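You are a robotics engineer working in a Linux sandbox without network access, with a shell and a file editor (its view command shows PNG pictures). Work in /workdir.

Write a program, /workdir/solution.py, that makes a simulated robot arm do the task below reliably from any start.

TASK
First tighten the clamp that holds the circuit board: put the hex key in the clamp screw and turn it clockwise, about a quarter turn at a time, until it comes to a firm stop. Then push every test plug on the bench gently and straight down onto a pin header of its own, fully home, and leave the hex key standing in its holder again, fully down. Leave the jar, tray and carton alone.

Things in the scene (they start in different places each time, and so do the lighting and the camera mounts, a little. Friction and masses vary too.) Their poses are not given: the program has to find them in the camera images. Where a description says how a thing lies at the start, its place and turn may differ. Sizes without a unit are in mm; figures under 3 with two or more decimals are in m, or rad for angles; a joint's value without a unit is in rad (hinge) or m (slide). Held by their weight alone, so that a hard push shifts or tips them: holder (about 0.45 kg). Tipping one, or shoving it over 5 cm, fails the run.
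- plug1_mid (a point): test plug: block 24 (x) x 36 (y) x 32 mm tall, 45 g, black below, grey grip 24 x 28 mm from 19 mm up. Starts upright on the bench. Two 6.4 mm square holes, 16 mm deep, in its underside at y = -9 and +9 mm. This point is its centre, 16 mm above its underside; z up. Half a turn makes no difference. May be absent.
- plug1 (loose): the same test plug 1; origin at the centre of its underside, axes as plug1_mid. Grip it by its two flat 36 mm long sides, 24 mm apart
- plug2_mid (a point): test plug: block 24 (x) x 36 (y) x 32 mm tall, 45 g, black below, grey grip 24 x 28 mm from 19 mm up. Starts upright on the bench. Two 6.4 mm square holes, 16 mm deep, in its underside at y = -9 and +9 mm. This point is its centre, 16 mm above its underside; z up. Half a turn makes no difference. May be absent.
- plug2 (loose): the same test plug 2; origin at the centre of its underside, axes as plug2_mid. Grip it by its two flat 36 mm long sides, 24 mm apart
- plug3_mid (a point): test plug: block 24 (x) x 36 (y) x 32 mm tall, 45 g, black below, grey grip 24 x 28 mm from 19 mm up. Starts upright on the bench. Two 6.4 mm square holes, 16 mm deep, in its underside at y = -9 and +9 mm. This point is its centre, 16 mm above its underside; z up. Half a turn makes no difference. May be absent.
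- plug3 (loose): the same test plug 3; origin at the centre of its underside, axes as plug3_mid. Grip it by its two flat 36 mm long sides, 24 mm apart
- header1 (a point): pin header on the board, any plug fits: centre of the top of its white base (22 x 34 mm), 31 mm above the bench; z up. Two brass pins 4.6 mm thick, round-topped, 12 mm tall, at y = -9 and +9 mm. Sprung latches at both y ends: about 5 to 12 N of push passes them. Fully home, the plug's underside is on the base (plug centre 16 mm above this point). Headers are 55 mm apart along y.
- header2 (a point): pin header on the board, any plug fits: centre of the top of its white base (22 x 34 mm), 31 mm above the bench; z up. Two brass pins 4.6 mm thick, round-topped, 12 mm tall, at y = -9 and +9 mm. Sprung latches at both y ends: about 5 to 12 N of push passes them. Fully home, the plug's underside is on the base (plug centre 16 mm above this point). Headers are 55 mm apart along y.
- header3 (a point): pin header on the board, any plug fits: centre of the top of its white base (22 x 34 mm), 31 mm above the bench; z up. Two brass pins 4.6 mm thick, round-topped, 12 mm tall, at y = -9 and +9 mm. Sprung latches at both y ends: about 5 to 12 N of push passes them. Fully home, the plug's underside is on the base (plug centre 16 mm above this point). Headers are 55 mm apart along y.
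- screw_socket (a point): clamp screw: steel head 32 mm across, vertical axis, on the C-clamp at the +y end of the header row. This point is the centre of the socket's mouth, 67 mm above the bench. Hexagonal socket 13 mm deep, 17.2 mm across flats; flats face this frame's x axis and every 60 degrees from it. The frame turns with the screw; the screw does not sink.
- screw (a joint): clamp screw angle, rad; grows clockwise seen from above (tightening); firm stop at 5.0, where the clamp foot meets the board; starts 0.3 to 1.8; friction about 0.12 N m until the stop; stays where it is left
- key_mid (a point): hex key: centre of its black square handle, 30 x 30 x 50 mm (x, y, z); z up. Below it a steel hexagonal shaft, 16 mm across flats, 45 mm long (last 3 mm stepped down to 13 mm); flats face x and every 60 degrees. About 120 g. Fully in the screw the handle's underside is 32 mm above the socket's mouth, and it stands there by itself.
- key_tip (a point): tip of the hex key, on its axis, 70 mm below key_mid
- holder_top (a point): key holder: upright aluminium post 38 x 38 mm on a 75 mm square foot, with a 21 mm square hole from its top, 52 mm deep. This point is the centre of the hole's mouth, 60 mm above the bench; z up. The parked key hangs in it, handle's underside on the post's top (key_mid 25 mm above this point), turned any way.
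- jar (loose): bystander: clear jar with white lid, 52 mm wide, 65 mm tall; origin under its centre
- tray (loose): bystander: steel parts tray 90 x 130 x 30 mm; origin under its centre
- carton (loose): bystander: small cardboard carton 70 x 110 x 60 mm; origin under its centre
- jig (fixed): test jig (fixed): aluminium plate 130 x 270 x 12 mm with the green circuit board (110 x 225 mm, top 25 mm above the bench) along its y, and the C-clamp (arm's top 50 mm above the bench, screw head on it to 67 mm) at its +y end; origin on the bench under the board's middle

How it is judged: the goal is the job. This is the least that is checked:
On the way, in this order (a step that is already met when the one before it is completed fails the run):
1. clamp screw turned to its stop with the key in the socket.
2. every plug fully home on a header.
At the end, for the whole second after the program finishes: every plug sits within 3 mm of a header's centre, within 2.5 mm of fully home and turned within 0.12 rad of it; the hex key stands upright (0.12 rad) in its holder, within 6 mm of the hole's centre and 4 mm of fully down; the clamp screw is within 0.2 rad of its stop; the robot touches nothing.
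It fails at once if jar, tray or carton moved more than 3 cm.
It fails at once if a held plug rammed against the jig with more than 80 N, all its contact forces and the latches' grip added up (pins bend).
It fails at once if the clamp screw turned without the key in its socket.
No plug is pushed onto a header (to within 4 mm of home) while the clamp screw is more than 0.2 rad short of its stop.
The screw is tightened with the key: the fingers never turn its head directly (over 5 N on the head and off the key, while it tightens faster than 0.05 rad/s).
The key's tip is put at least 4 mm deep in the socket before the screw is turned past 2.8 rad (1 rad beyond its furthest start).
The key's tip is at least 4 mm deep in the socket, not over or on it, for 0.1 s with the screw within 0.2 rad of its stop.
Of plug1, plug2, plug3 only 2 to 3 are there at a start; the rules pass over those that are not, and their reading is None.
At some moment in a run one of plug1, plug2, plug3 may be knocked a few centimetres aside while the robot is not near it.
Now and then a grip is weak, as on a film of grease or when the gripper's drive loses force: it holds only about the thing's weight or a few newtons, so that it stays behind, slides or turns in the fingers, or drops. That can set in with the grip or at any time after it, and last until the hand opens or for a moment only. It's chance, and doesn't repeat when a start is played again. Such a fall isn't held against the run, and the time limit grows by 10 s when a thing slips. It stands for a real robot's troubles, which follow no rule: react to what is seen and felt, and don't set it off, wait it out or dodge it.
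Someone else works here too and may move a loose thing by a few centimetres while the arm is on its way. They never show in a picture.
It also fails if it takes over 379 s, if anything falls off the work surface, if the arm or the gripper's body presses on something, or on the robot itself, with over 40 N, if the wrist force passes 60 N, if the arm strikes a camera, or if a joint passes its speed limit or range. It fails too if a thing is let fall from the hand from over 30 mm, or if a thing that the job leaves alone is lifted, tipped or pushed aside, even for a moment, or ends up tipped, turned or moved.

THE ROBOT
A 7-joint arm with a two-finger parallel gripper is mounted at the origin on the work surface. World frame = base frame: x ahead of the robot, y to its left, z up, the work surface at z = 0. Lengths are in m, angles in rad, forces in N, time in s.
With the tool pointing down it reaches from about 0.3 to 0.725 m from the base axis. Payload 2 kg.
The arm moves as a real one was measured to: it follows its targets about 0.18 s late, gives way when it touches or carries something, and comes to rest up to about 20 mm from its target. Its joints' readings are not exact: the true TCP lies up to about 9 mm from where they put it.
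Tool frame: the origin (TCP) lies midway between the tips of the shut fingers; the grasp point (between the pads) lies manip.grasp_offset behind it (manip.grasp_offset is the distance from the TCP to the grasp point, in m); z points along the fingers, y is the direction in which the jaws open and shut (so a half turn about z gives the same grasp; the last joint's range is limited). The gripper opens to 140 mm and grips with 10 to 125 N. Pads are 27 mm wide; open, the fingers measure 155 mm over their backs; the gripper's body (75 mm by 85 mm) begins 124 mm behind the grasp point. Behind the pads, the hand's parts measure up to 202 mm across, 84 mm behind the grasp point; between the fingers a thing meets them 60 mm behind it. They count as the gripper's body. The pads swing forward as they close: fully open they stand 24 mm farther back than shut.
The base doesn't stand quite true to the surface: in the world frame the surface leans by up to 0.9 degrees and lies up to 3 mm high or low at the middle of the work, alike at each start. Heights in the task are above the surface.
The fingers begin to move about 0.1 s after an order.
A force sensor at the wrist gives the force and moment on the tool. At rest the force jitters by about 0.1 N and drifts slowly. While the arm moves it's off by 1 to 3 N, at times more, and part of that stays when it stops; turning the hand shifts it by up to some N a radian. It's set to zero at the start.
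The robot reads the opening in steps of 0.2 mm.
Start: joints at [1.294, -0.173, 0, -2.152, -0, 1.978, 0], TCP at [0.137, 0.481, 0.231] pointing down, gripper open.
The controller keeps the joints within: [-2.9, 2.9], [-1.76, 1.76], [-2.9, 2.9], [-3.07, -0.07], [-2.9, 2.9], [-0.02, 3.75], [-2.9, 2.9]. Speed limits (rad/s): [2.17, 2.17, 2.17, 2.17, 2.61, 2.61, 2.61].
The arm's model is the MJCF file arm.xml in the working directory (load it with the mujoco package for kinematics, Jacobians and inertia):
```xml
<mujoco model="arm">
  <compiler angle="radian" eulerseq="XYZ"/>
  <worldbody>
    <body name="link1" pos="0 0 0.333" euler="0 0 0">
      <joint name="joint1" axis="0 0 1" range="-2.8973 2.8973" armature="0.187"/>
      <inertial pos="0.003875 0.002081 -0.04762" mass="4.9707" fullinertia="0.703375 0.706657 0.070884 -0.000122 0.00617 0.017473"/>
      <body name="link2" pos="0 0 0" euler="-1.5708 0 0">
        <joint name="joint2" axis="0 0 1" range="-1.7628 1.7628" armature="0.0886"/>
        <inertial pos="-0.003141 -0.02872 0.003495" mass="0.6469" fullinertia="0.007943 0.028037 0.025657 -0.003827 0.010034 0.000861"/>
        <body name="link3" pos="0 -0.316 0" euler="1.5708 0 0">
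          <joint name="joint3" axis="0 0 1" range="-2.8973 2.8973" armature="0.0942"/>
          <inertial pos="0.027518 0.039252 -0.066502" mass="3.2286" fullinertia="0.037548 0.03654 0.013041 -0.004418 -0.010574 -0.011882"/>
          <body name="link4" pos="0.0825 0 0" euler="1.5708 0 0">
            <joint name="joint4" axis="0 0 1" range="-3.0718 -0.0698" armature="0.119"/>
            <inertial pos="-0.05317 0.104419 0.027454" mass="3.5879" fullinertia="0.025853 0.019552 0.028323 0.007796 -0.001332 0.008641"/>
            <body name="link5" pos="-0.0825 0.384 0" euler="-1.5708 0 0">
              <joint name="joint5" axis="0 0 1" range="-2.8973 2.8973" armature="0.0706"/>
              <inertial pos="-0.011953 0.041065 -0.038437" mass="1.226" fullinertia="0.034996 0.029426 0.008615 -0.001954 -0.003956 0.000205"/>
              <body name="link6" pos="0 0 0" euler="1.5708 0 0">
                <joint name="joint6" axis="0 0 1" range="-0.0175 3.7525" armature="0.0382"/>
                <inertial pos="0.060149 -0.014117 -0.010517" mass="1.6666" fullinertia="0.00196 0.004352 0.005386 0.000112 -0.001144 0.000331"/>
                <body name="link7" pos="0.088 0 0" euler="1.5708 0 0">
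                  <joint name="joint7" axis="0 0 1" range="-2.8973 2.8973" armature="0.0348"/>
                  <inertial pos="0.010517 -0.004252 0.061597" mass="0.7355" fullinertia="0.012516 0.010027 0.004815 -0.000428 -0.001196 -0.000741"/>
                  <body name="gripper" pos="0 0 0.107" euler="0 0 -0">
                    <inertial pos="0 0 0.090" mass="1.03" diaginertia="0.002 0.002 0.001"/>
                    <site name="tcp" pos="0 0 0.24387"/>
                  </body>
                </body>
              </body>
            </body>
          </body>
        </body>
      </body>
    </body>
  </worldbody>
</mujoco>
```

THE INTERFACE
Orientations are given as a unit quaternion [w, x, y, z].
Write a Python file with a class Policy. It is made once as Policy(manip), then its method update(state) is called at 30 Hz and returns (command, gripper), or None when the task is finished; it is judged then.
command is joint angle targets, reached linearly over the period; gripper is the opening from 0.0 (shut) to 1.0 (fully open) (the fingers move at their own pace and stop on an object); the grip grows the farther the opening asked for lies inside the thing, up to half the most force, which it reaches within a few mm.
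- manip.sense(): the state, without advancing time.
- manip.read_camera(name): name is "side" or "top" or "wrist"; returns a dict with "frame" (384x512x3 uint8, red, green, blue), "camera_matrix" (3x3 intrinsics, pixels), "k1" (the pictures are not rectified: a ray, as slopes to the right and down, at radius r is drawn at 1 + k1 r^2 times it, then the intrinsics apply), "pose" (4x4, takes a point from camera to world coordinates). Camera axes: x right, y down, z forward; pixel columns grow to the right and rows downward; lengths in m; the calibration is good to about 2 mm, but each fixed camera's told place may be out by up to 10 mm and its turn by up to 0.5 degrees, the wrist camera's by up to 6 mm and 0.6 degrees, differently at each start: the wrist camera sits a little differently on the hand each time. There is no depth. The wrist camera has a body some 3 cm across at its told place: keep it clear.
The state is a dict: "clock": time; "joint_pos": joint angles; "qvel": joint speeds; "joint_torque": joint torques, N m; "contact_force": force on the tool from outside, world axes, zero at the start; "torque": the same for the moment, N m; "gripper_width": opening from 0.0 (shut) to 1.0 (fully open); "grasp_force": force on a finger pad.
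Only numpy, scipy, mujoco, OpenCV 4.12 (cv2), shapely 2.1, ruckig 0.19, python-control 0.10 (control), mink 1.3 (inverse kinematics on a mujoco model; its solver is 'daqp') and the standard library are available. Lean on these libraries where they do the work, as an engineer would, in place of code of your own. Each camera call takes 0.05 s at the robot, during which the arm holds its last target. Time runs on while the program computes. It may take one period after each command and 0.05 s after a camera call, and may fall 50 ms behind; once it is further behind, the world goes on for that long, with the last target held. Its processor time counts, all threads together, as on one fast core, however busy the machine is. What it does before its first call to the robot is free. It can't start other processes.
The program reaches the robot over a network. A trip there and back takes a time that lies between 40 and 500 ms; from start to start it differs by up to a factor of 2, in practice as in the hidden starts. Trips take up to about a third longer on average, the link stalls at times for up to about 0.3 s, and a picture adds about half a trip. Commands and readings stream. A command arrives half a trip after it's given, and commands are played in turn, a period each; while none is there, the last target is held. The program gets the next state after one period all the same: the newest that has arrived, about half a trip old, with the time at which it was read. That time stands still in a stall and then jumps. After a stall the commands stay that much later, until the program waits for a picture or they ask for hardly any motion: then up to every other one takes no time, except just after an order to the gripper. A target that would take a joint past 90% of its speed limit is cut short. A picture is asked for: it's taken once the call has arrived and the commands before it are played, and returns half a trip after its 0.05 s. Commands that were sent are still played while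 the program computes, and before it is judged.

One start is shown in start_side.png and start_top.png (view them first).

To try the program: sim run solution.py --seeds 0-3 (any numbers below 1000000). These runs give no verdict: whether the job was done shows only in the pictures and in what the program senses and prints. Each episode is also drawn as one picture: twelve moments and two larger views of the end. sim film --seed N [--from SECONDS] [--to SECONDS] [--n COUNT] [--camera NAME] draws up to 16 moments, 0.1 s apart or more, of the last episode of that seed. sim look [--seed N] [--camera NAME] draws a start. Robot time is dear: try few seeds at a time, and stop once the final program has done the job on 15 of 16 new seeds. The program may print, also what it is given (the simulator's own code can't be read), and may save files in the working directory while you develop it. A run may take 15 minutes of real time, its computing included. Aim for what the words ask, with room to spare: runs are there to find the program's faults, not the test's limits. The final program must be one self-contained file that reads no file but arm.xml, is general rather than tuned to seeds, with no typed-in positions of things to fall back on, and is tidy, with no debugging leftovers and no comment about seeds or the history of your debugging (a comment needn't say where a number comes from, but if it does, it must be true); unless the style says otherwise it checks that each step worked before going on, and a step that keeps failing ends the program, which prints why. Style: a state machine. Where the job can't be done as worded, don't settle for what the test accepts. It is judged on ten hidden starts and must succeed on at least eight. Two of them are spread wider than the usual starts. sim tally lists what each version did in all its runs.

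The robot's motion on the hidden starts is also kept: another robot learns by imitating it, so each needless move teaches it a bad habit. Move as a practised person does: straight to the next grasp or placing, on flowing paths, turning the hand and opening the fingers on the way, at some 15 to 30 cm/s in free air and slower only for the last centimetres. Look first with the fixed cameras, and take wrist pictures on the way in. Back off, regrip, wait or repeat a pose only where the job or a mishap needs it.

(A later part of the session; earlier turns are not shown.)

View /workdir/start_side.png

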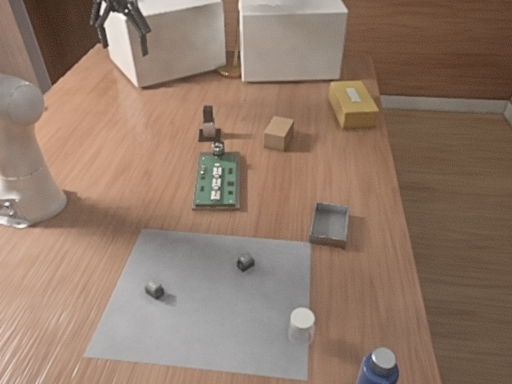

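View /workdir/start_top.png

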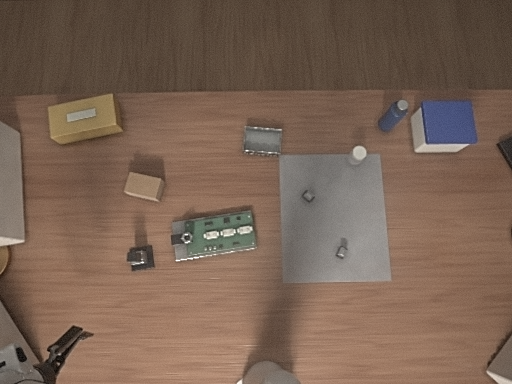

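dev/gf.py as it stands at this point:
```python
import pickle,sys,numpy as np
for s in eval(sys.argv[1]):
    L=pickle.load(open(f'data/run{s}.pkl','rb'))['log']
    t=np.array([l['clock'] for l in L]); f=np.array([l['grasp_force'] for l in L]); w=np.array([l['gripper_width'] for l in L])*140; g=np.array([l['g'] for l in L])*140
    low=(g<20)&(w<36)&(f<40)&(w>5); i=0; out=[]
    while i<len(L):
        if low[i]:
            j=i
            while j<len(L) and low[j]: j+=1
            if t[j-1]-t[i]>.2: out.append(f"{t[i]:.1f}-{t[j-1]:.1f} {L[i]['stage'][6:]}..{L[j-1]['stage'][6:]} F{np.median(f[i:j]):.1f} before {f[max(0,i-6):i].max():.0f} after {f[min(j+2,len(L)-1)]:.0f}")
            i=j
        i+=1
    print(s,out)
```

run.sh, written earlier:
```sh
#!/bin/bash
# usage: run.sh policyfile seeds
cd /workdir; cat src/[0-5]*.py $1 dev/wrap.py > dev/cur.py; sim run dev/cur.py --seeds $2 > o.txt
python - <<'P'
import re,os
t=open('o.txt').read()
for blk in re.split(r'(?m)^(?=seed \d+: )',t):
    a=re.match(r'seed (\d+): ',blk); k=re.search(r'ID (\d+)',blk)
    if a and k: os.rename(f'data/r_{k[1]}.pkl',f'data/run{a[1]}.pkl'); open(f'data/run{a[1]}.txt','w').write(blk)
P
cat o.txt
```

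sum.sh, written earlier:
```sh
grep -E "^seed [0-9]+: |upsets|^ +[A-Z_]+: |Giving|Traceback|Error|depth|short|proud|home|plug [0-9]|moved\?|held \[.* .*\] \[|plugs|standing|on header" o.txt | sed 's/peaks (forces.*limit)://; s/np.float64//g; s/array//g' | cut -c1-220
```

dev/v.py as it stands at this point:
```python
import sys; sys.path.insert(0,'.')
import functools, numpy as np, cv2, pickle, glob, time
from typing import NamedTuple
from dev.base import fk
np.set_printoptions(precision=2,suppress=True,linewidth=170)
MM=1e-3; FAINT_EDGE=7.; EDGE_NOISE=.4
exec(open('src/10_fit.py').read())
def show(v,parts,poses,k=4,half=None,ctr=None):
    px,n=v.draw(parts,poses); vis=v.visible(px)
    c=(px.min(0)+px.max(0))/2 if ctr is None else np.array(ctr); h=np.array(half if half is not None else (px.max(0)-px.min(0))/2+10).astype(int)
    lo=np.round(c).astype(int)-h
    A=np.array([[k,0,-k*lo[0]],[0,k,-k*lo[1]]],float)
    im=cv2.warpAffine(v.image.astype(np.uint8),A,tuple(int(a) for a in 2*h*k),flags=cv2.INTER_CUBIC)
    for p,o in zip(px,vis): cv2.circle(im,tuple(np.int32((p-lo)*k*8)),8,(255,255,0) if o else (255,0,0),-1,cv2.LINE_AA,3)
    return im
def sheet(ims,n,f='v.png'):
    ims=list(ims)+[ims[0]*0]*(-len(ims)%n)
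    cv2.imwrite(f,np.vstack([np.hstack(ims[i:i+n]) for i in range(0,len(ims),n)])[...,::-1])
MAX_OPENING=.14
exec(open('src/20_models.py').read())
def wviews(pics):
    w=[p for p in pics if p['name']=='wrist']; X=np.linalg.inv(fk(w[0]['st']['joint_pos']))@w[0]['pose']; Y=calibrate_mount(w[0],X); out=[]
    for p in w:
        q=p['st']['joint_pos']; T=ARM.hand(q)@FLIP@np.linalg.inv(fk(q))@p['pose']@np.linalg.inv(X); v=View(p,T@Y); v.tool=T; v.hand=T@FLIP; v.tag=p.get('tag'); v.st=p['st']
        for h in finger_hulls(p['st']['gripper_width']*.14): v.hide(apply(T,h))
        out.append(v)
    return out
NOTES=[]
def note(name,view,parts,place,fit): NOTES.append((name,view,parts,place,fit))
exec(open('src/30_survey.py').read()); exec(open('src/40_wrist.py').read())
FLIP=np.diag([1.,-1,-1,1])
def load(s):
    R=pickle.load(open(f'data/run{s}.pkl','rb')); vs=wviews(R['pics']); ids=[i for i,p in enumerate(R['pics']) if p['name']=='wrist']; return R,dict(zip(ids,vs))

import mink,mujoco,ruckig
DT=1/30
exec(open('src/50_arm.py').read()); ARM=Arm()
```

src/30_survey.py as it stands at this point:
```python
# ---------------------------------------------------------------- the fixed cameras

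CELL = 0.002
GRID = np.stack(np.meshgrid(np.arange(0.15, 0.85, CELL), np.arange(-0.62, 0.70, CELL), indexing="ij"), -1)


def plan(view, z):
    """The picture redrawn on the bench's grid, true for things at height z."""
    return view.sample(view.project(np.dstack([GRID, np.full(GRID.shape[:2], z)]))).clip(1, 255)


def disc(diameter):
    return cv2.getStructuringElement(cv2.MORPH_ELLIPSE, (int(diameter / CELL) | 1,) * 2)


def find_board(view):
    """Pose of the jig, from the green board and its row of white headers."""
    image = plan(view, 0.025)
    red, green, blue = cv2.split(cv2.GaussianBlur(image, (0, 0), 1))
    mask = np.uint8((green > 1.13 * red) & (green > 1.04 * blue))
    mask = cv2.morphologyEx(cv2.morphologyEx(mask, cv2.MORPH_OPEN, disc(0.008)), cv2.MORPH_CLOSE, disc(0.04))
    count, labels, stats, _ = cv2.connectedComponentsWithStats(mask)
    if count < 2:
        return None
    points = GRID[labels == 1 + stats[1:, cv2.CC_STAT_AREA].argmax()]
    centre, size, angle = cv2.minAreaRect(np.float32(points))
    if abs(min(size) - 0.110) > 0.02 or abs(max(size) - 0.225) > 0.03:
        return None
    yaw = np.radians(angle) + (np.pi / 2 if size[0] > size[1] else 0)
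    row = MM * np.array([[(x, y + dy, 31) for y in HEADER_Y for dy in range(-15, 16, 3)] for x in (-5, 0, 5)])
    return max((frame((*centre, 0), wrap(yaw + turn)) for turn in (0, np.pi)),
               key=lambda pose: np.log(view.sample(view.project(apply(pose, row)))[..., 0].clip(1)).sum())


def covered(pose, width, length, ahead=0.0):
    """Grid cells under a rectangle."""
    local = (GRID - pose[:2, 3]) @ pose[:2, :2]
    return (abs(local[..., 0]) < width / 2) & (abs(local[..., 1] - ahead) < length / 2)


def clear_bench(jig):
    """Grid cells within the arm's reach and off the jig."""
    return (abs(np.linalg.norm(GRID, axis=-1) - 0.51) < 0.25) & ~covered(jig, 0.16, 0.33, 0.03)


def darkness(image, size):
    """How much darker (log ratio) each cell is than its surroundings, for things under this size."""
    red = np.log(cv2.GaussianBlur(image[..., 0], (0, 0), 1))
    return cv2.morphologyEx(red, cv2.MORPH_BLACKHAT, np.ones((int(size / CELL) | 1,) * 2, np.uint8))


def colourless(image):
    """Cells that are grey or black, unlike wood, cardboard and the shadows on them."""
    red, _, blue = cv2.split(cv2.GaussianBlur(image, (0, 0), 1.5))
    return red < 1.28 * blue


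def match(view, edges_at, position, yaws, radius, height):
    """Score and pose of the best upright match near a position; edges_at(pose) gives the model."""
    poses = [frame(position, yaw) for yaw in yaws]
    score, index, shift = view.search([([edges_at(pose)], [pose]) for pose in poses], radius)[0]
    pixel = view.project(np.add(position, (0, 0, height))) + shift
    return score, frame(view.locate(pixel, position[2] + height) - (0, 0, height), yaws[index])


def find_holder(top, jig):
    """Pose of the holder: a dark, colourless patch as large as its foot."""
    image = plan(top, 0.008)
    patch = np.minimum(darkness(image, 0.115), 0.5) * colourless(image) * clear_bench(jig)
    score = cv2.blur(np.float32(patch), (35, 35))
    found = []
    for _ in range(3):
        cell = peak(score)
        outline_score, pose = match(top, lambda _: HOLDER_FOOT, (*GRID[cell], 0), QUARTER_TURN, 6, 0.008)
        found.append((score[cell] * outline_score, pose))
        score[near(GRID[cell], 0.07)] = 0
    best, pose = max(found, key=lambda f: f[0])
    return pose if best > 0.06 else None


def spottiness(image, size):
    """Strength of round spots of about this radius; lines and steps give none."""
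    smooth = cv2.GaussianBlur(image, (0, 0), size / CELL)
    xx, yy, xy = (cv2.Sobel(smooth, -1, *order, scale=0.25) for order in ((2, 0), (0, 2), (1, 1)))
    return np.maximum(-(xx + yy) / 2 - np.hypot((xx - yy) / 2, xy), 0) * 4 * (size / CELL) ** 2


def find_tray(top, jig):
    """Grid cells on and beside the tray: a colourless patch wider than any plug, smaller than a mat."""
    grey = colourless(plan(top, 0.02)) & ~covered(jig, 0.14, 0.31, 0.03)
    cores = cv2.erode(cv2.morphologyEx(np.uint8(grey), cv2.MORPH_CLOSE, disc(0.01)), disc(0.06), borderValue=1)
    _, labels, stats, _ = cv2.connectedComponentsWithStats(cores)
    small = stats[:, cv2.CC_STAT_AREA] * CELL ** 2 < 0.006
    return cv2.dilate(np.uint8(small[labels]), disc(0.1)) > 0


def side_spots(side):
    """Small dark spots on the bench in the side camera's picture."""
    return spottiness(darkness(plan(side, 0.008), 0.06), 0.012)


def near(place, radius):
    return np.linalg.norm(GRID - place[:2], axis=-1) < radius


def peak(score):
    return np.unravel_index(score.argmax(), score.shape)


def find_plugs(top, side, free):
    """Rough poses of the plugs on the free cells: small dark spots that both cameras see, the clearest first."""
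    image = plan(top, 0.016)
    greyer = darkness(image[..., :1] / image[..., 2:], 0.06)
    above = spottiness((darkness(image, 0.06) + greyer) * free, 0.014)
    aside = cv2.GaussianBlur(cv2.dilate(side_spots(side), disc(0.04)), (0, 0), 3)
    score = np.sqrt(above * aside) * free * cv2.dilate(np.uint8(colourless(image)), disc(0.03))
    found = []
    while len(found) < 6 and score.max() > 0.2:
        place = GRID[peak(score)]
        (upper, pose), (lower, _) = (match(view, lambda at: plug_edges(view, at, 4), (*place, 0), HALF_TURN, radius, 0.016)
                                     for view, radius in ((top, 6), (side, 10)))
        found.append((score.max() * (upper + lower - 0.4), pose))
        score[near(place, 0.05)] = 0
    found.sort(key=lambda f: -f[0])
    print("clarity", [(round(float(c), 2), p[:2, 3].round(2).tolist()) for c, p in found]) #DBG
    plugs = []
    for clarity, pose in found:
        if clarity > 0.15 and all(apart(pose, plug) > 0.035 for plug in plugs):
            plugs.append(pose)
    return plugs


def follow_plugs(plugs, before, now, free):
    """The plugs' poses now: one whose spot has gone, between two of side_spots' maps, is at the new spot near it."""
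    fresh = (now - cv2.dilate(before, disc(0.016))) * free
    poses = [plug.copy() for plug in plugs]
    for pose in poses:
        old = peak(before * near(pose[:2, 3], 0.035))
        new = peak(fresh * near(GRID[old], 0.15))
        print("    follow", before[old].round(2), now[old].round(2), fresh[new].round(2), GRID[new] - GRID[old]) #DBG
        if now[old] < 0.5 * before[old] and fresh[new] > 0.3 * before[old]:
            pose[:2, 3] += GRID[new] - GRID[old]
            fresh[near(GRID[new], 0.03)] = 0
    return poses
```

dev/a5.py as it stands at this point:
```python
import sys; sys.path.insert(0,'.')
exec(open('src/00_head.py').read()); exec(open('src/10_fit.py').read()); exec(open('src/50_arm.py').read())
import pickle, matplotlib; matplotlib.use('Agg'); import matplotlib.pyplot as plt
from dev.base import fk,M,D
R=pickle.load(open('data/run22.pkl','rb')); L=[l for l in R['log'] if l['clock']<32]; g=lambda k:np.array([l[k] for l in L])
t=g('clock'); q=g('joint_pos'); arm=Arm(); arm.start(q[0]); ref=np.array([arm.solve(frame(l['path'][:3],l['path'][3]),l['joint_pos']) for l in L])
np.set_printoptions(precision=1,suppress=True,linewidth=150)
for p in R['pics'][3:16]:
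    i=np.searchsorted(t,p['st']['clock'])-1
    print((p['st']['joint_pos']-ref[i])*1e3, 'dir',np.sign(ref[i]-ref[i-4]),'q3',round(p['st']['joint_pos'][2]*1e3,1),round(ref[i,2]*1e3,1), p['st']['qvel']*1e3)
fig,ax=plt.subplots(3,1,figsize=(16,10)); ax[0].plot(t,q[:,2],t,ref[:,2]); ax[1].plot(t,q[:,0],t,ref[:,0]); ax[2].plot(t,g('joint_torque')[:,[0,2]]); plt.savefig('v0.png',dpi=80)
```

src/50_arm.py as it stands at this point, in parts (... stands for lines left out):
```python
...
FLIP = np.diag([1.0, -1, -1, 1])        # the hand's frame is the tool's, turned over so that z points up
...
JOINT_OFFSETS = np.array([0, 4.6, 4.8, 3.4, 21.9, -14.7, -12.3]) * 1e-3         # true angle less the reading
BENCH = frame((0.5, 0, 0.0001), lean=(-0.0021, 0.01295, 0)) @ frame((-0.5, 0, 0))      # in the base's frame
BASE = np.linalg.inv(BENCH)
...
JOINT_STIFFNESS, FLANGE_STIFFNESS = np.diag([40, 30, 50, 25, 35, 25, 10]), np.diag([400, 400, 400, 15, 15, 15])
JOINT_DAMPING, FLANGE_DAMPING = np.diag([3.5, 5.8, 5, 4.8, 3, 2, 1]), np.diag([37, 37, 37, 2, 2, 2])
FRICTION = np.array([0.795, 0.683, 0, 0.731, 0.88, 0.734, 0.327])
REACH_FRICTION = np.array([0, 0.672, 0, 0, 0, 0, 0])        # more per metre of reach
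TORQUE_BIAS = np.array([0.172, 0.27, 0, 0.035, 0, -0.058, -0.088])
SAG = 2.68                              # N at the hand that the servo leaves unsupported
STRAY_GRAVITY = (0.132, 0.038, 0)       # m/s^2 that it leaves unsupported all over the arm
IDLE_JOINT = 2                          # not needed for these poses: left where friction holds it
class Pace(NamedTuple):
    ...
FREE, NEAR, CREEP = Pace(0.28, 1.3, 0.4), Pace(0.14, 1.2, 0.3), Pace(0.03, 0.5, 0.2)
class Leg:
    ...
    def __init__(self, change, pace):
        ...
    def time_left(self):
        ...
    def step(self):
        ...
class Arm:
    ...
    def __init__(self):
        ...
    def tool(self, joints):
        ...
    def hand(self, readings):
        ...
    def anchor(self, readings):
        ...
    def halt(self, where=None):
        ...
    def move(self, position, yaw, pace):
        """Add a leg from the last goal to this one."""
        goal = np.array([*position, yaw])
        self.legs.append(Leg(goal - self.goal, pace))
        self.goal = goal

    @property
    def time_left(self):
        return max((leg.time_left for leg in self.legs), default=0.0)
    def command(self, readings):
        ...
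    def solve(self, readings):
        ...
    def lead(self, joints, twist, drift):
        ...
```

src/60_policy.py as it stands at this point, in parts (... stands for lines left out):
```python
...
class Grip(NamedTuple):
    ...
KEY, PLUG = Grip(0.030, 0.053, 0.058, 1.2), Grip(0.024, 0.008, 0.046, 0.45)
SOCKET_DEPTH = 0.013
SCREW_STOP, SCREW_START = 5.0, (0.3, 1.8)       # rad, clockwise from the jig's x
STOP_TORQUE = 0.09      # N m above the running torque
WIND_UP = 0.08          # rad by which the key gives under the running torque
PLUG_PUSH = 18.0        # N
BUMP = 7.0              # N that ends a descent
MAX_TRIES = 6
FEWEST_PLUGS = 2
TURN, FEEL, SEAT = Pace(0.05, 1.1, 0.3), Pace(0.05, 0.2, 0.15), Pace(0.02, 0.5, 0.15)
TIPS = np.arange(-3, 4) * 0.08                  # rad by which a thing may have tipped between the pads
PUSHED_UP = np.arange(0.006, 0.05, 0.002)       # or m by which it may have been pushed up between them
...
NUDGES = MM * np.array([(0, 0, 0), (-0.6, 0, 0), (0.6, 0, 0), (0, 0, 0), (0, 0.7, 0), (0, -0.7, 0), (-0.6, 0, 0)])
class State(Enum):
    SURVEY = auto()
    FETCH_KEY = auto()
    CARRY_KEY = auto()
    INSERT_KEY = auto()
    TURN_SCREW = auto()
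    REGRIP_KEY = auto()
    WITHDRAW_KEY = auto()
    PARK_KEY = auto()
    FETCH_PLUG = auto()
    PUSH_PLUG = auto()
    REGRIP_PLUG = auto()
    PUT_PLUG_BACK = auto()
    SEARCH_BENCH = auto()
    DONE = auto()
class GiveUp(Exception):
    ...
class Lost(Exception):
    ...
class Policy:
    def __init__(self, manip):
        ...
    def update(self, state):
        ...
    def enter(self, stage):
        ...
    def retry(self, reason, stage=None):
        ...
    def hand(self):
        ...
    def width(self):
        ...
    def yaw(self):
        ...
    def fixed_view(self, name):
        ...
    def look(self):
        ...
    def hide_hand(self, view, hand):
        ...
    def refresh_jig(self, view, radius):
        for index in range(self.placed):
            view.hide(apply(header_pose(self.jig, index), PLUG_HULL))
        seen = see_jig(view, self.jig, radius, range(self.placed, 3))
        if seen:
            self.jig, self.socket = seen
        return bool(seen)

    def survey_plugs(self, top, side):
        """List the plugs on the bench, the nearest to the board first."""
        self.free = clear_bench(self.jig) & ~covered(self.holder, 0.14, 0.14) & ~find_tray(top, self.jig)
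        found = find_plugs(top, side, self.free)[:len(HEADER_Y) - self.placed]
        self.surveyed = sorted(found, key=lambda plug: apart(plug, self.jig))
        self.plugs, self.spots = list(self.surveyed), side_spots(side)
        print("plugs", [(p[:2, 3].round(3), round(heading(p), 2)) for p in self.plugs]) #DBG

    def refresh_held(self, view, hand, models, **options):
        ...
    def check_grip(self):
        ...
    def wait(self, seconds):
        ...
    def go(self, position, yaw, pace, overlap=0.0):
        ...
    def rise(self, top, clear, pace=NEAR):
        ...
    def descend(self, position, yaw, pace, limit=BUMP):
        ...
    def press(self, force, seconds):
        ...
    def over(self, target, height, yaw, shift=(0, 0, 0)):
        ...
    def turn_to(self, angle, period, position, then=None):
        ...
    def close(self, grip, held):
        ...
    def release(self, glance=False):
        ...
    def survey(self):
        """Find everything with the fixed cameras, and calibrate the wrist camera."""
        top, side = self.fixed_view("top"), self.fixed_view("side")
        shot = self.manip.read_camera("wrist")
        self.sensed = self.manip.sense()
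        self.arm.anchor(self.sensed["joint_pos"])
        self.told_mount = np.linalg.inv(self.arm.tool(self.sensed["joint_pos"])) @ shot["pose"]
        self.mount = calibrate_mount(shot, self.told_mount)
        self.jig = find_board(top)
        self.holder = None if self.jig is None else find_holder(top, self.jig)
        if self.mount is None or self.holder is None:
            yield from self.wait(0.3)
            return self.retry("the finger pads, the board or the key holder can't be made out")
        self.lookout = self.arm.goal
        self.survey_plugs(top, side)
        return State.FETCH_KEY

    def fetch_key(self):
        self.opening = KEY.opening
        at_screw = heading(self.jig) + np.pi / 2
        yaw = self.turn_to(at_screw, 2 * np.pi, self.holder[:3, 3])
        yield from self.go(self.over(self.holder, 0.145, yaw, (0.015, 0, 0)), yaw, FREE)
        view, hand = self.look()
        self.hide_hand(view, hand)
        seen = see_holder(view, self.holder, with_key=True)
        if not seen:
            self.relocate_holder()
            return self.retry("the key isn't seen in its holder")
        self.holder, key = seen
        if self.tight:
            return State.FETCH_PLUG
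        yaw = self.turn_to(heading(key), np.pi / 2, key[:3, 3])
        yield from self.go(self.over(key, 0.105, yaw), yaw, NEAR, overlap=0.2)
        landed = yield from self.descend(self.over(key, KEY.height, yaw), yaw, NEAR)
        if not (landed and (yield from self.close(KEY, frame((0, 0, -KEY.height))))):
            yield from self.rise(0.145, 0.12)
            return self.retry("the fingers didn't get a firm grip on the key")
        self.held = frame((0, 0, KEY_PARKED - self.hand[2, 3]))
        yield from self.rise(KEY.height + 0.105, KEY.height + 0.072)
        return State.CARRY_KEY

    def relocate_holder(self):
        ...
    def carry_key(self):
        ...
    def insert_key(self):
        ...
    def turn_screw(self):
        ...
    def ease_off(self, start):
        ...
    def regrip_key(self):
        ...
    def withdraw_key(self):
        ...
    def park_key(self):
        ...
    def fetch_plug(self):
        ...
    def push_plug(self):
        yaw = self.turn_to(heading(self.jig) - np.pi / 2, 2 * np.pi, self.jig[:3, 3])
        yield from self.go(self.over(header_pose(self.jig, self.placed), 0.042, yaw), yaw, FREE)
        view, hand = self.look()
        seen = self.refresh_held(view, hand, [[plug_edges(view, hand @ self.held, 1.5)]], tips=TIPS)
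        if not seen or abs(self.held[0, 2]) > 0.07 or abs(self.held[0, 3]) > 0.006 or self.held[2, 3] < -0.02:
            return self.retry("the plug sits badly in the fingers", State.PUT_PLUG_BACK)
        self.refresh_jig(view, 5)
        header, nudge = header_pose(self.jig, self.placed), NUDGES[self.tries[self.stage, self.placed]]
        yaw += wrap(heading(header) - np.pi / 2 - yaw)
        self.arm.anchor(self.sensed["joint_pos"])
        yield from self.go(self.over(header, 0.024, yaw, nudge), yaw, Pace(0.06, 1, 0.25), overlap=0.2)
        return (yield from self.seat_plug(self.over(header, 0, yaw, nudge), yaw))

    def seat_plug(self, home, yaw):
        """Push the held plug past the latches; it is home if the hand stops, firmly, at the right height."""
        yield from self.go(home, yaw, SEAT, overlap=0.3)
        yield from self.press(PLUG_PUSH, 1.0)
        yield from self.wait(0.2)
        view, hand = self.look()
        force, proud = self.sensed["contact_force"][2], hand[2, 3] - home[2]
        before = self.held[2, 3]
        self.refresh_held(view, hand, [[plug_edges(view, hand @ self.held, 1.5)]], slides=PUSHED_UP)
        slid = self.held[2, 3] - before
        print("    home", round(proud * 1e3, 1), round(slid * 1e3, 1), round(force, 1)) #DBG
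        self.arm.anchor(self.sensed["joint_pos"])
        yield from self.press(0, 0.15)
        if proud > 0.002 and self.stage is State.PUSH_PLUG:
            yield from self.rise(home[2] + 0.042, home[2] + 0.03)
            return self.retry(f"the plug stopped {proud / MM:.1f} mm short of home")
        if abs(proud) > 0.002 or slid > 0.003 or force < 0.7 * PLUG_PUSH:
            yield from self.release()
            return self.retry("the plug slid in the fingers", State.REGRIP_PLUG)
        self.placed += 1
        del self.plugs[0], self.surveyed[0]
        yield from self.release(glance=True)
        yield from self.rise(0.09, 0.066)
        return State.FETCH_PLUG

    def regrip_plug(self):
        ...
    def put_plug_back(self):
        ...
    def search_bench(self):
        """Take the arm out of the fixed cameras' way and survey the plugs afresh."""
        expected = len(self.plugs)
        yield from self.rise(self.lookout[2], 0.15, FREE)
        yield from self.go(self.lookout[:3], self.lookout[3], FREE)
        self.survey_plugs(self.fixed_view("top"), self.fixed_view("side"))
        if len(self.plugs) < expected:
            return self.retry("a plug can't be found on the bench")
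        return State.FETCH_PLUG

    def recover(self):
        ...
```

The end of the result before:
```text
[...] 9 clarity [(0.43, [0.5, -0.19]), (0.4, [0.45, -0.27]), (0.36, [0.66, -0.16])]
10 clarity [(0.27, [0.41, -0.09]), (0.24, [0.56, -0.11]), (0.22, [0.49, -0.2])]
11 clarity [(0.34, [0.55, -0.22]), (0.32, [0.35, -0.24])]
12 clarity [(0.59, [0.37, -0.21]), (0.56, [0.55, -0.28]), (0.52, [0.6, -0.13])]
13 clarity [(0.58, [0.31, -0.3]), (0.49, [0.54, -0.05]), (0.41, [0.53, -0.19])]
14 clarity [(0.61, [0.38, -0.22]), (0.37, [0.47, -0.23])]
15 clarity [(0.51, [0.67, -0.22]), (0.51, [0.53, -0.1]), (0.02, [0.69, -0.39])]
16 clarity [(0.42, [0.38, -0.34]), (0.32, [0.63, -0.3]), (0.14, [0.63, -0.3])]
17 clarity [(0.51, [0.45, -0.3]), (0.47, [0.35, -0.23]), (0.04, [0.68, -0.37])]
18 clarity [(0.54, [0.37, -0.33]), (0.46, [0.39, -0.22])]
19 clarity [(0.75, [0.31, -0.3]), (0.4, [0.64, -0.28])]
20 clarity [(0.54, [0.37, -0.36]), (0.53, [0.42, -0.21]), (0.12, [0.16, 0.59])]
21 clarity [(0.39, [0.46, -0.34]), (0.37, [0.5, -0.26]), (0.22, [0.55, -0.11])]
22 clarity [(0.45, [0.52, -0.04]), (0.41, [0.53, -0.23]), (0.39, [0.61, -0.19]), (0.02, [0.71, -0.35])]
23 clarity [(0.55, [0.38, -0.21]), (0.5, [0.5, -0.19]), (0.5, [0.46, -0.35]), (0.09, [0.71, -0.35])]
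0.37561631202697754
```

```bash
cd /workdir; python - <<'P'
from dev.ed import F
f=F('src/30_survey.py')
f.between("def clear_bench","def darkness",'''def clear_bench(jig, reach=USUAL_REACH):
    """Grid cells within the arm's reach and off the jig."""
    return near(np.zeros(2), reach) & ~near(np.zeros(2), 0.24) & ~covered(jig, 0.16, 0.33, 0.03)


''')
f.rep("CELL = 0.002\n","USUAL_REACH, FULL_REACH = 0.76, 0.792           # things start within the one; a knock may take a plug farther\nCELL = 0.002\n")
f=F('src/50_arm.py')
f.rep("FULL_STRETCH = 0.8                      # the elbow turns ever faster as the hand nears this radius\n","")
f.between("        goal = np.array([*position, yaw])\n","        self.legs.append(Leg",'''        goal = np.array([*position, yaw])
        goal[:2] *= min(1, FULL_REACH / np.hypot(*goal[:2]))
        radii = np.hypot(*goal[:2]), np.hypot(*self.goal[:2])
        outwards = np.ptp(radii) / (np.linalg.norm((goal - self.goal)[:3]) + MM)
        elbow_limit = 0.9 * np.sqrt(max(FULL_REACH - max(radii), 0) + 0.01) / (outwards + 0.1)
        pace = pace._replace(speed=min(pace.speed, elbow_limit))
''')
f.rep('"""Add a leg from the last goal to this one."""','"""Add a leg from the last goal to this one, slower if it nearly straightens the elbow."""')
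f=F('src/60_policy.py')
f.between("    def survey_plugs","        self.surveyed = sorted",'''    def survey_plugs(self, top, side, reach):
        """List the plugs on the bench, the nearest to the board first."""
        self.free = clear_bench(self.jig, FULL_REACH) & ~covered(self.holder, 0.14, 0.14) & ~find_tray(top, self.jig)
        found = find_plugs(top, side, self.free & clear_bench(self.jig, reach))[:len(HEADER_Y) - self.placed]
''')
f.rep("self.survey_plugs(top, side)","self.survey_plugs(top, side, USUAL_REACH)")
f.rep('self.fixed_view("top"), self.fixed_view("side"))\n        if len','self.fixed_view("top"), self.fixed_view("side"), FULL_REACH)\n        if len')
f.rep("self.rise(0.09, 0.066)","self.rise(0.09, 0.068)")
P
# fault-injection variant
python - <<'P'
s=open('/workdir/src/60_policy.py').read()
def rep(a,b):
    global s
    assert s.count(a)==1,a; s=s.replace(a,b)
rep("yaw = self.turn_to(heading(key), np.pi / 2, key[:3, 3])","yaw = self.turn_to(heading(key), np.pi / 2, key[:3, 3])")
rep("if not seen or abs(self.held[0, 2]) > 0.07","if (self.placed == 0 and not self.tries[self.stage, 0]) or not seen or abs(self.held[0, 2]) > 0.07")
rep("        view, hand, proud = yield from self.push_home(self.over(header, 0, yaw, nudge), yaw)\n","""        if self.placed == 1:
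            yield from self.go(self.over(header, 0.006, yaw), yaw, SEAT)
            yield from self.wait(0.3)
            yield from self.release()
            return State.TAMP_PLUG
        view, hand, proud = yield from self.push_home(self.over(header, 0, yaw, nudge), yaw)
""")
s+='''
_Q=Policy
class Policy(_Q):
    done=set(); n=0
    def rise(s,top,clear,pace=NEAR):
        k=(s.stage.name,s.placed)
        if s.grip and k not in s.done and k in (('FETCH_KEY',0),('WITHDRAW_KEY',0),('FETCH_PLUG',1)):
            s.done.add(k); s.n=22; print('INJECT',k)
            for _ in range(6): yield
        yield from super().rise(top,clear,pace)
    def update(s,st):
        r=super().update(st)
        if s.n and r is not None:
            s.n-=1; return r[0],(s.grip.width+.006)/.14 if s.grip else r[1]
        return r
'''
open('/workdir/dev/inj.py','w').write(s)
P
dev/run.sh dev/inj.py 15,16 >/dev/null; grep -vE "err|follow|jig|holder \[" o.txt | cut -c1-200
```

```text
seed 15: ran (86.71 s, 0.55 s of it while the program computed)
  peaks (forces smoothed over 0.04 s; joint_speed as a share of its limit): {'wrist_N': 16.5, 'joint_speed': 0.59}; upsets: ['plug3 knocked at 31.7 s']
  printed:
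    clarity [(0.51, [0.67, -0.22]), (0.51, [0.53, -0.1]), (0.09, [0.68, -0.23])]
    plugs [(array([ 0.531, -0.103]), np.float64(0.17)), (array([ 0.674, -0.217]), np.float64(0.35))]
    1.1 FETCH_KEY
    INJECT ('FETCH_KEY', 0)
    5.9 CARRY_KEY
    CARRY_KEY: the key slipped out
    6.6 FETCH_KEY
    10.4 CARRY_KEY
        5 held [0.6  0.73] [-0.2, 0.0, -0.0, -8.7] [0.56, 1.0]
    12.3 INSERT_KEY
        7 held [0.69] [-0.5, 0.0, 0.3, 8.7] [0.71]
        depth 13.2 [-0.7 -1.1]
    14.9 TURN_SCREW
        torque 0.134 0.15
    17.3 REGRIP_KEY
    19.8 TURN_SCREW
        torque 0.137 0.165
    22.1 REGRIP_KEY
    24.7 TURN_SCREW
        torque 0.116 0.168
    30.0 REGRIP_KEY
    32.5 TURN_SCREW
        stop 4.93 [3.58 4.63]
        short -0.022
    35.1 WITHDRAW_KEY
    INJECT ('WITHDRAW_KEY', 0)
    35.6 PARK_KEY
    PARK_KEY: the key slipped out
    38.0 REGRIP_KEY
        standing 0.5244702021280925 0.01897710092130267
    40.0 WITHDRAW_KEY
    40.3 PARK_KEY
        10 held [0.56 0.65] [-1.5, -0.2, 0.1, -4.2] [0.8, 0.69]
        11 held [0.74] [-0.1, 0.0, 0.1, 3.3] [0.69]
        proud 0.8
    45.6 FETCH_PLUG
        13 plug 0.61 True [530.9, -106.5, -0.0, 112.5] [0.63]
    50.2 PUSH_PLUG
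        14 held [0.68] [-0.2, 0.4, -0.1, -5.0] [0.73]
    PUSH_PLUG: the plug sits badly in the fingers
    52.0 PUT_PLUG_BACK
    55.7 FETCH_PLUG
        15 plug 0.63 True [529.1, -106.7, -0.0, 113.5] [0.73]
    58.7 PUSH_PLUG
        16 held [0.65] [0.0, 0.3, -0.3, -6.6] [0.68]
        home -0.2 16.8
        17 held [0.66] [-0.2, -0.1, -0.1, -0.7] [0.63]
        slid -0.1
    64.7 FETCH_PLUG
        19 plug 0.65 True [740.1, -259.8, -0.0, 331.3] [0.61]
    INJECT ('FETCH_PLUG', 1)
    71.0 PUSH_PLUG
    PUSH_PLUG: the plug slipped out
    71.8 FETCH_PLUG
        20 plug 0.65 True [739.7, -260.4, -0.0, 330.8] [0.59]
    75.8 PUSH_PLUG
        21 held [0.58] [-0.2, 0.4, -0.0, -6.8] [0.71]
    80.8 TAMP_PLUG
        home -2.8 15.7
    84.8 FETCH_PLUG
    85.1 DONE
    ID 3528897
seed 16: ran (84.17 s, 0.98 s of it while the program computed)
  peaks (forces smoothed over 0.04 s; joint_speed as a share of its limit): {'wrist_N': 16.41, 'joint_speed': 0.49}; upsets: ['plug2 was moved 20 mm at 43.9 s']
  printed:
    clarity [(0.42, [0.38, -0.34]), (0.33, [0.63, -0.3]), (0.14, [0.63, -0.3])]
    plugs [(array([ 0.631, -0.304]), np.float64(0.52)), (array([ 0.382, -0.338]), np.float64(0.35))]
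    1.5 FETCH_KEY
    INJECT ('FETCH_KEY', 0)
    6.5 CARRY_KEY
    CARRY_KEY: the key slipped out
    7.5 FETCH_KEY
    11.3 CARRY_KEY
        5 held [0.6  0.65] [-0.2, 0.3, 0.1, -7.3] [0.64, 0.96]
    13.4 INSERT_KEY
        7 held [0.63] [0.0, 0.0, 0.1, 2.9] [0.67]
        depth 12.6 [ 0.3 -0.1]
    16.5 TURN_SCREW
        torque 0.13 0.161
    18.9 REGRIP_KEY
    21.6 TURN_SCREW
        torque 0.128 0.166
    24.1 REGRIP_KEY
    26.7 TURN_SCREW
        stop 3.54 [3.26 4.31]
        short -0.01
    30.0 WITHDRAW_KEY
    INJECT ('WITHDRAW_KEY', 0)
    30.5 PARK_KEY
    PARK_KEY: the key slipped out
    32.8 REGRIP_KEY
        standing 0.6515171686808269 -0.06155512005438357
    34.9 WITHDRAW_KEY
    35.2 PARK_KEY
        10 held [0.62 0.73] [-1.3, -1.2, 0.0, 4.6] [0.82, 0.69]
        11 held [0.68] [-0.1, 0.0, 0.1, 1.0] [0.84]
        proud 0.5
    41.5 FETCH_PLUG
        13 plug 0.43 True [664.3, -296.6, -0.0, 622.0] [0.78]
        13 plug 0.43 True [664.3, -296.6, -0.0, 622.0] [0.78]
    47.7 PUSH_PLUG
        14 held [0.63] [1.5, 0.2, -0.1, -5.0] [0.63]
    PUSH_PLUG: the plug sits badly in the fingers
    49.8 PUT_PLUG_BACK
    53.6 FETCH_PLUG
        15 plug 0.42 True [663.2, -297.0, -0.0, 630.8] [0.66]
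        15 plug 0.42 True [663.2, -297.0, -0.0, 630.8] [0.66]
    57.0 PUSH_PLUG
        16 held [0.61] [1.2, 0.1, -0.3, -6.3] [0.69]
        home -0.3 16.5
        17 held [0.56] [0.2, 0.2, -0.1, -1.7] [0.58]
        slid -0.1
    63.6 FETCH_PLUG
        19 plug 0.51 True [395.7, -331.0, -0.0, 387.3] [0.66]
    INJECT ('FETCH_PLUG', 1)
    68.6 PUSH_PLUG
    PUSH_PLUG: the plug slipped out
    69.5 FETCH_PLUG
        20 plug 0.56 True [395.6, -331.7, -0.0, 429.1] [0.64]
    73.3 PUSH_PLUG
        21 held [0.55] [1.7, 0.3, -0.1, -6.7] [0.51]
    78.0 TAMP_PLUG
        home -2.8 16.3
    82.1 FETCH_PLUG
    82.5 DONE
    ID 3497832
seed 15 drawn, picture: /workdir/pics/film_53_15.png
seed 16 drawn, picture: /workdir/pics/film_53_16.png
2 run
```

```bash
cd /workdir; python - <<'P'
from dev.ed import F
f=F('src/60_policy.py')
f.rep("PLUG_TOP = 0.0325\n","PLUG_TOP = 0.030        # the hand's height above a header when the shut fingers press on a plug at home\n")
f.rep("        if proud > 0.0025:","        if proud > 0.002:")
s=f.s.replace("yaw = self.turn_to(heading(key), np.pi / 2, key[:3, 3])","yaw = self.turn_to(heading(key), np.pi / 2, key[:3, 3]); yaw = self.turn_to(yaw+np.pi/2,np.pi,key[:3,3])")
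open('dev/inj.py','w').write(s)
P
dev/run.sh dev/inj.py 17-20 >/dev/null; sh dev/sum.sh; grep -h "holder \[" data/run{2,3,4,5,6,7,8,9,10,11,12,13,14,15,16}.txt | grep " 3 holder"
```

```text
seed 17: ran (57.38 s, 0.55 s of it while the program computed)
   {'wrist_N': 16.73, 'joint_speed': 0.66}; upsets: ['plug2 knocked at 38.7 s']
    plugs [(([ 0.35 , -0.229]), (0.17)), (([ 0.454, -0.305]), (1.57))]
        4 held [0.65 0.54] [0.6, 0.2, 0.0, -7.3] [0.78, 0.85]
        6 held [0.62] [-0.2, 0.0, 0.1, 3.3] [0.84]
        depth 13.1 [ 0.4 -0.3]
        short -0.023
        8 held [0.61 0.6 ] [-1.2, 0.4, -0.2, -8.7] [0.78, 0.85]
        9 held [0.71] [-0.5, -0.0, 0.0, 9.4] [0.87]
        proud 0.1
        11 plug 0.56 True [363.5, -238.5, 0.0, 428.3] [0.81]
        12 held [0.56] [0.2, -0.2, -0.0, 0.3] [0.71]
        home -0.3 16.7
        13 held [0.52] [-0.2, 0.1, -0.1, -1.3] [0.64]
        15 plug 0.56 True [404.1, -306.7, -0.0, 1431.8] [0.66]
        16 held [0.54] [-0.2, -0.3, -0.2, -6.4] [0.62]
        home 0.1 17.0
        17 held [0.51] [-0.1, 0.1, -0.2, -2.8] [0.59]
seed 18: ran (62.67 s, 0.58 s of it while the program computed)
   {'wrist_N': 16.45, 'joint_speed': 0.62}; upsets: ['plug1 knocked at 7.2 s', 'plug1 was moved 35 mm at 39.0 s']
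    plugs [(([ 0.392, -0.223]), (0.17)), (([ 0.374, -0.328]), (0.17))]
        4 held [0.78 0.7 ] [0.8, 0.2, 0.1, -6.3] [0.84, 1.0]
        6 held [0.73] [-0.3, -0.0, -0.0, 0.5] [0.69]
        depth 13.0 [ 0.2 -0.6]
        short -0.075
        8 held [0.74 0.66] [-0.4, -0.1, 0.1, -4.4] [0.76, 1.0]
        9 held [0.61] [-0.1, 0.0, 0.1, 3.2] [0.64]
        proud 0.6
        11 plug 0.67 True [390.3, -231.7, -0.1, 211.2] [0.75]
        12 held [0.56] [0.7, 0.4, -0.2, -5.9] [0.63]
        home -0.3 16.4
        13 held [0.58] [0.1, 0.1, -0.1, -6.2] [0.55]
        15 plug 0.46 True [377.2, -359.5, -0.0, 268.5] [0.66]
        16 held [0.52] [1.1, 0.3, -0.1, -8.6] [0.57]
        home -0.2 16.5
        17 held [0.53] [-0.2, -0.0, -0.0, -3.5] [0.55]
seed 19: ran (54.51 s, 0.52 s of it while the program computed)
   {'wrist_N': 16.34, 'joint_speed': 0.65}; upsets: ['plug3 knocked at 11.4 s']
    plugs [(([ 0.635, -0.275]), (0.17)), (([ 0.307, -0.3  ]), (2.97))]
        4 held [0.71 0.66] [-0.0, 0.2, 0.1, -0.3] [0.78, 0.89]
        6 held [0.76] [0.0, 0.0, 0.1, -3.3] [0.98]
        depth 12.6 [0.4 0.1]
        short -0.029
        8 held [0.69 0.59] [0.0, -0.3, -0.0, -1.3] [0.6, 0.59]
        9 held [0.72] [-0.0, -0.0, -0.0, 2.6] [0.67]
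        proud -0.4
        11 plug 0.63 True [592.5, -298.2, -0.0, 197.7] [0.75]
        12 held [0.7] [1.3, 0.4, -0.1, -2.2] [0.73]
        home -0.4 16.2
        13 held [0.64] [0.0, -0.1, -0.0, -0.4] [0.62]
        15 plug 0.63 True [294.3, -309.5, -0.0, 2981.4] [0.78]
        16 held [0.69] [1.0, 0.4, -0.1, -3.4] [0.75]
        home -0.4 16.2
        17 held [0.62] [0.1, -0.1, -0.1, -2.3] [0.64]
seed 20: ran (55.37 s, 0.59 s of it while the program computed)
   {'wrist_N': 16.14, 'joint_speed': 0.67}; upsets: ['plug2 was moved 26 mm at 32.3 s']
    plugs [(([ 0.418, -0.212]), (2.44)), (([ 0.374, -0.356]), (2.62))]
        4 held [0.69 0.58] [0.6, 0.1, -0.0, -4.7] [0.8, 1.0]
        6 held [0.78] [0.0, 0.0, 0.0, -2.2] [0.87]
        depth 13.4 [-0.3 -0. ]
        short 0.008
        8 held [0.54 0.49] [-0.5, 0.1, 0.1, 1.2] [0.82, 0.41]
        9 held [0.6] [-0.1, 0.0, 0.0, 1.1] [0.76]
        proud 0.2
        11 plug 0.54 True [398.6, -186.6, -0.0, 2300.3] [0.59]
        12 held [0.58] [1.3, 0.4, -0.2, -5.4] [0.7]
        home -1.2 15.7
        13 held [0.49] [0.0, -0.1, -0.0, -0.9] [0.63]
        15 plug 0.64 True [371.2, -344.2, -0.0, 2620.2] [0.86]
        16 held [0.63] [1.1, 0.1, -0.2, -8.5] [0.75]
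        home -0.7 16.1
        17 held [0.6] [0.0, 0.0, 0.0, -1.4] [0.65]
        3 holder [455.3, 324.8, -0.1, 1219.3, -0.3, 0.1, 1085.7] [0.8, 0.92]
        3 holder [475.4, 259.3, -0.0, 1303.1, -2.6, 0.3, 1315.1] [0.82, 0.82]
        3 holder [381.5, 410.3, -0.2, 1317.6, 0.1, -0.1, 1309.9] [0.82, 0.85]
        3 holder [384.9, 354.1, -0.1, 1206.8, -1.6, 0.7, 1117.9] [0.66, 0.75]
        3 holder [506.8, 455.0, -0.0, 1437.3, -0.3, -0.4, 22.2] [0.84, 0.88]
        3 holder [451.9, 270.1, -0.0, 256.4, 0.0, -0.6, 163.7] [0.68, 0.82]
        3 holder [392.5, 353.2, -0.1, 1470.9, 1.0, -0.2, 1379.5] [0.71, 0.77]
        3 holder [477.8, 325.1, 0.0, 337.0, 1.2, 0.4, 131.9] [0.59, 0.68]
        3 holder [396.0, 331.0, -0.1, 277.2, -1.9, -0.5, 212.0] [0.72, 0.7]
        3 holder [483.4, 416.7, -0.2, 1285.2, 0.4, -0.3, 1279.6] [0.81, 0.85]
        3 holder [451.5, 372.6, 0.0, 1263.1, 0.9, -0.4, 1243.0] [0.59, 0.72]
        3 holder [441.5, 381.3, 0.0, 1181.0, -0.1, 1.1, 1309.6] [0.74, 0.68]
        3 holder [450.2, 305.1, -0.0, 182.5, 1.1, 0.3, 8.8] [0.51, 0.77]
        3 holder [372.1, 232.5, -0.1, 1458.5, -0.1, -0.3, 19.7] [0.53, 0.9]
        3 holder [415.0, 405.8, 0.1, 283.1, -0.6, -0.6, 284.4] [0.75, 0.73]
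```

```bash
cd /workdir; cat > dev/sum2.sh <<'P'
grep -E "^seed [0-9]+: |upsets|^ +[A-Z_]+: |Giving|Traceback|Error|depth|short|proud|home|clarity|standing|stop " o.txt | sed 's/peaks (forces.*limit)://; s/np.float64//g; s/array//g' | cut -c1-220 | awk '/^seed/{printf "\n%s",$0;next} /: |clarity/{printf "\n%s\n   ",$0;next} {gsub(/^ +/,"");printf "%s | ",$0}' | grep -v '^ *$'
P
dev/run.sh src/60_policy.py 24-33 >/dev/null; sh dev/sum2.sh; python dev/gf.py 'range(24,34)'
```

```text
seed 24: ran (78.72 s, 0.71 s of it while the program computed)
   {'wrist_N': 16.69, 'joint_speed': 0.6}; upsets: ['plug2 knocked at 27.7 s', 'plug1 was moved 35 mm at 40.1 s']
    clarity [(0.44, [0.49, -0.36]), (0.38, [0.47, -0.13]), (0.37, [0.39, -0.2])]
   depth 13.4 [-0.2 -0.4] | stop 4.88 [3.45 4.5 ] | short -0.027 | proud 0.2 | home -0.4 16.2 | home -4.5 13.9 | 
    PUSH_PLUG: the plug slid in the fingers
   home -0.0 16.5 | home -0.8 16.1 | 
seed 25: ran (69.33 s, 0.71 s of it while the program computed)
    clarity [(0.35, [0.41, -0.17]), (0.32, [0.47, -0.23]), (0.32, [0.6, -0.25])]
   depth 12.7 [ 0.5 -0.1] | stop 4.85 [3.52 4.57] | short -0.024 | proud 0.3 | home -0.4 16.4 | home -0.4 16.4 | home -0.2 16.3 | 
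seed 26: ran (63.06 s, 0.87 s of it while the program computed)
   {'wrist_N': 16.25, 'joint_speed': 0.54}; upsets: ['plug1 knocked at 52.2 s']
    clarity [(0.59, [0.6, -0.04]), (0.26, [0.45, -0.19]), (0.21, [0.34, -0.22])]
   depth 12.7 [-0.1  0.1] | stop 4.07 [3.75] | short 0.002 | proud 0.2 | home -0.7 15.9 | home -0.8 15.9 | home -0.5 16.2 | 
seed 27: ran (62.37 s, 0.57 s of it while the program computed)
   {'wrist_N': 16.4, 'joint_speed': 0.5}; upsets: ['plug1 was moved 32 mm at 38.9 s']
    clarity [(0.55, [0.35, -0.28]), (0.46, [0.38, -0.21])]
    CARRY_KEY: the key slipped out
   depth 12.9 [ 0.1 -0.1] | stop 4.57 [3.22 4.26] | short 0.019 | proud 0.3 | home -0.3 16.2 | home -1.0 15.8 | 
seed 28: ran (51.26 s, 0.53 s of it while the program computed)
   {'wrist_N': 16.56, 'joint_speed': 0.52}; upsets: ['plug3 knocked at 27.9 s']
    clarity [(0.5, [0.44, -0.3]), (0.35, [0.53, -0.1])]
   depth 13.0 [ 0.2 -0.4] | stop 3.61 [3.29 4.34] | short 0.012 | proud 0.8 | home -0.5 16.6 | home -0.1 16.7 | 
seed 29: ran (65.46 s, 0.38 s of it while the program computed)
   {'wrist_N': 16.62, 'joint_speed': 0.54}; upsets: ['plug2 knocked at 21.2 s']
    clarity [(0.37, [0.42, -0.13]), (0.32, [0.36, -0.31])]
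   depth 12.6 [ 0.3 -0.1] | stop 4.92 [3.61 4.66] | short -0.033 | proud -0.1 | home -0.9 16.2 | home 0.1 16.7 | 
seed 30: ran (57.53 s, 0.57 s of it while the program computed)
    clarity [(0.76, [0.39, -0.38]), (0.51, [0.44, -0.13]), (0.11, [0.44, -0.14]), (0.09, [0.39, -0.39])]
   depth 13.4 [-0.1 -0.1] | stop 3.5 [3.23 4.28] | short -0.027 | proud 0.8 | home -1.2 15.7 | home -0.9 15.9 | 
seed 31: ran (53.54 s, 0.53 s of it while the program computed)
   {'wrist_N': 16.31, 'joint_speed': 0.52}; upsets: ['plug1 was moved 18 mm at 32.1 s', 'plug2 knocked at 33.0 s']
    clarity [(0.47, [0.53, -0.32]), (0.41, [0.44, -0.12])]
   depth 13.1 [ 0.  -0.1] | stop 4.11 [3.79] | short 0.008 | proud -0.3 | home -0.4 16.4 | home -0.9 16.0 | 
seed 32: ran (62.53 s, 0.45 s of it while the program computed)
   {'wrist_N': 17.23, 'joint_speed': 0.6}; upsets: ['plug2 knocked at 21.4 s']
    clarity [(0.61, [0.44, -0.3]), (0.39, [0.56, -0.11]), (0.05, [0.69, -0.33])]
   depth 12.7 [ 0.  -0.4] | stop 3.86 [3.59 4.64] | short -0.015 | proud 0.1 | home -0.2 16.6 | home -3.7 14.7 | 
    PUSH_PLUG: the plug slid in the fingers
   home 0.1 17.3 | 
seed 33: ran (54.14 s, 0.36 s of it while the program computed)
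   {'wrist_N': 16.15, 'joint_speed': 0.69}; upsets: ['plug2 was moved 18 mm at 32.2 s']
    clarity [(0.48, [0.42, -0.41]), (0.44, [0.37, -0.23])]
   depth 13.1 [-0.1 -0.2] | stop 3.85 [3.56 4.61] | short -0.011 | proud 0.5 | home -0.6 16.0 | home -1.7 15.5 | 
24 ['53.9-58.6 FETCH_PLUG..PUSH_PLUG F7.3 before 64 after 68']
25 []
26 []
27 ['5.8-6.4 FETCH_KEY..CARRY_KEY F14.2 before 64 after 0', '24.7-25.2 TURN_SCREW..TURN_SCREW F8.3 before 61 after 64']
28 ['5.5-12.4 FETCH_KEY..TURN_SCREW F32.2 before 62 after 32', '16.6-17.1 TURN_SCREW..TURN_SCREW F35.8 before 62 after 36', '21.5-22.0 TURN_SCREW..TURN_SCREW F8.8 before 62 after 64']
29 []
30 []
31 []
32 ['17.0-19.2 TURN_SCREW..TURN_SCREW F11.6 before 62 after 12', '49.7-54.8 FETCH_PLUG..PUSH_PLUG F16.8 before 63 after 67']
33 ['45.6-50.1 FETCH_PLUG..PUSH_PLUG F17.4 before 63 after 68']
```

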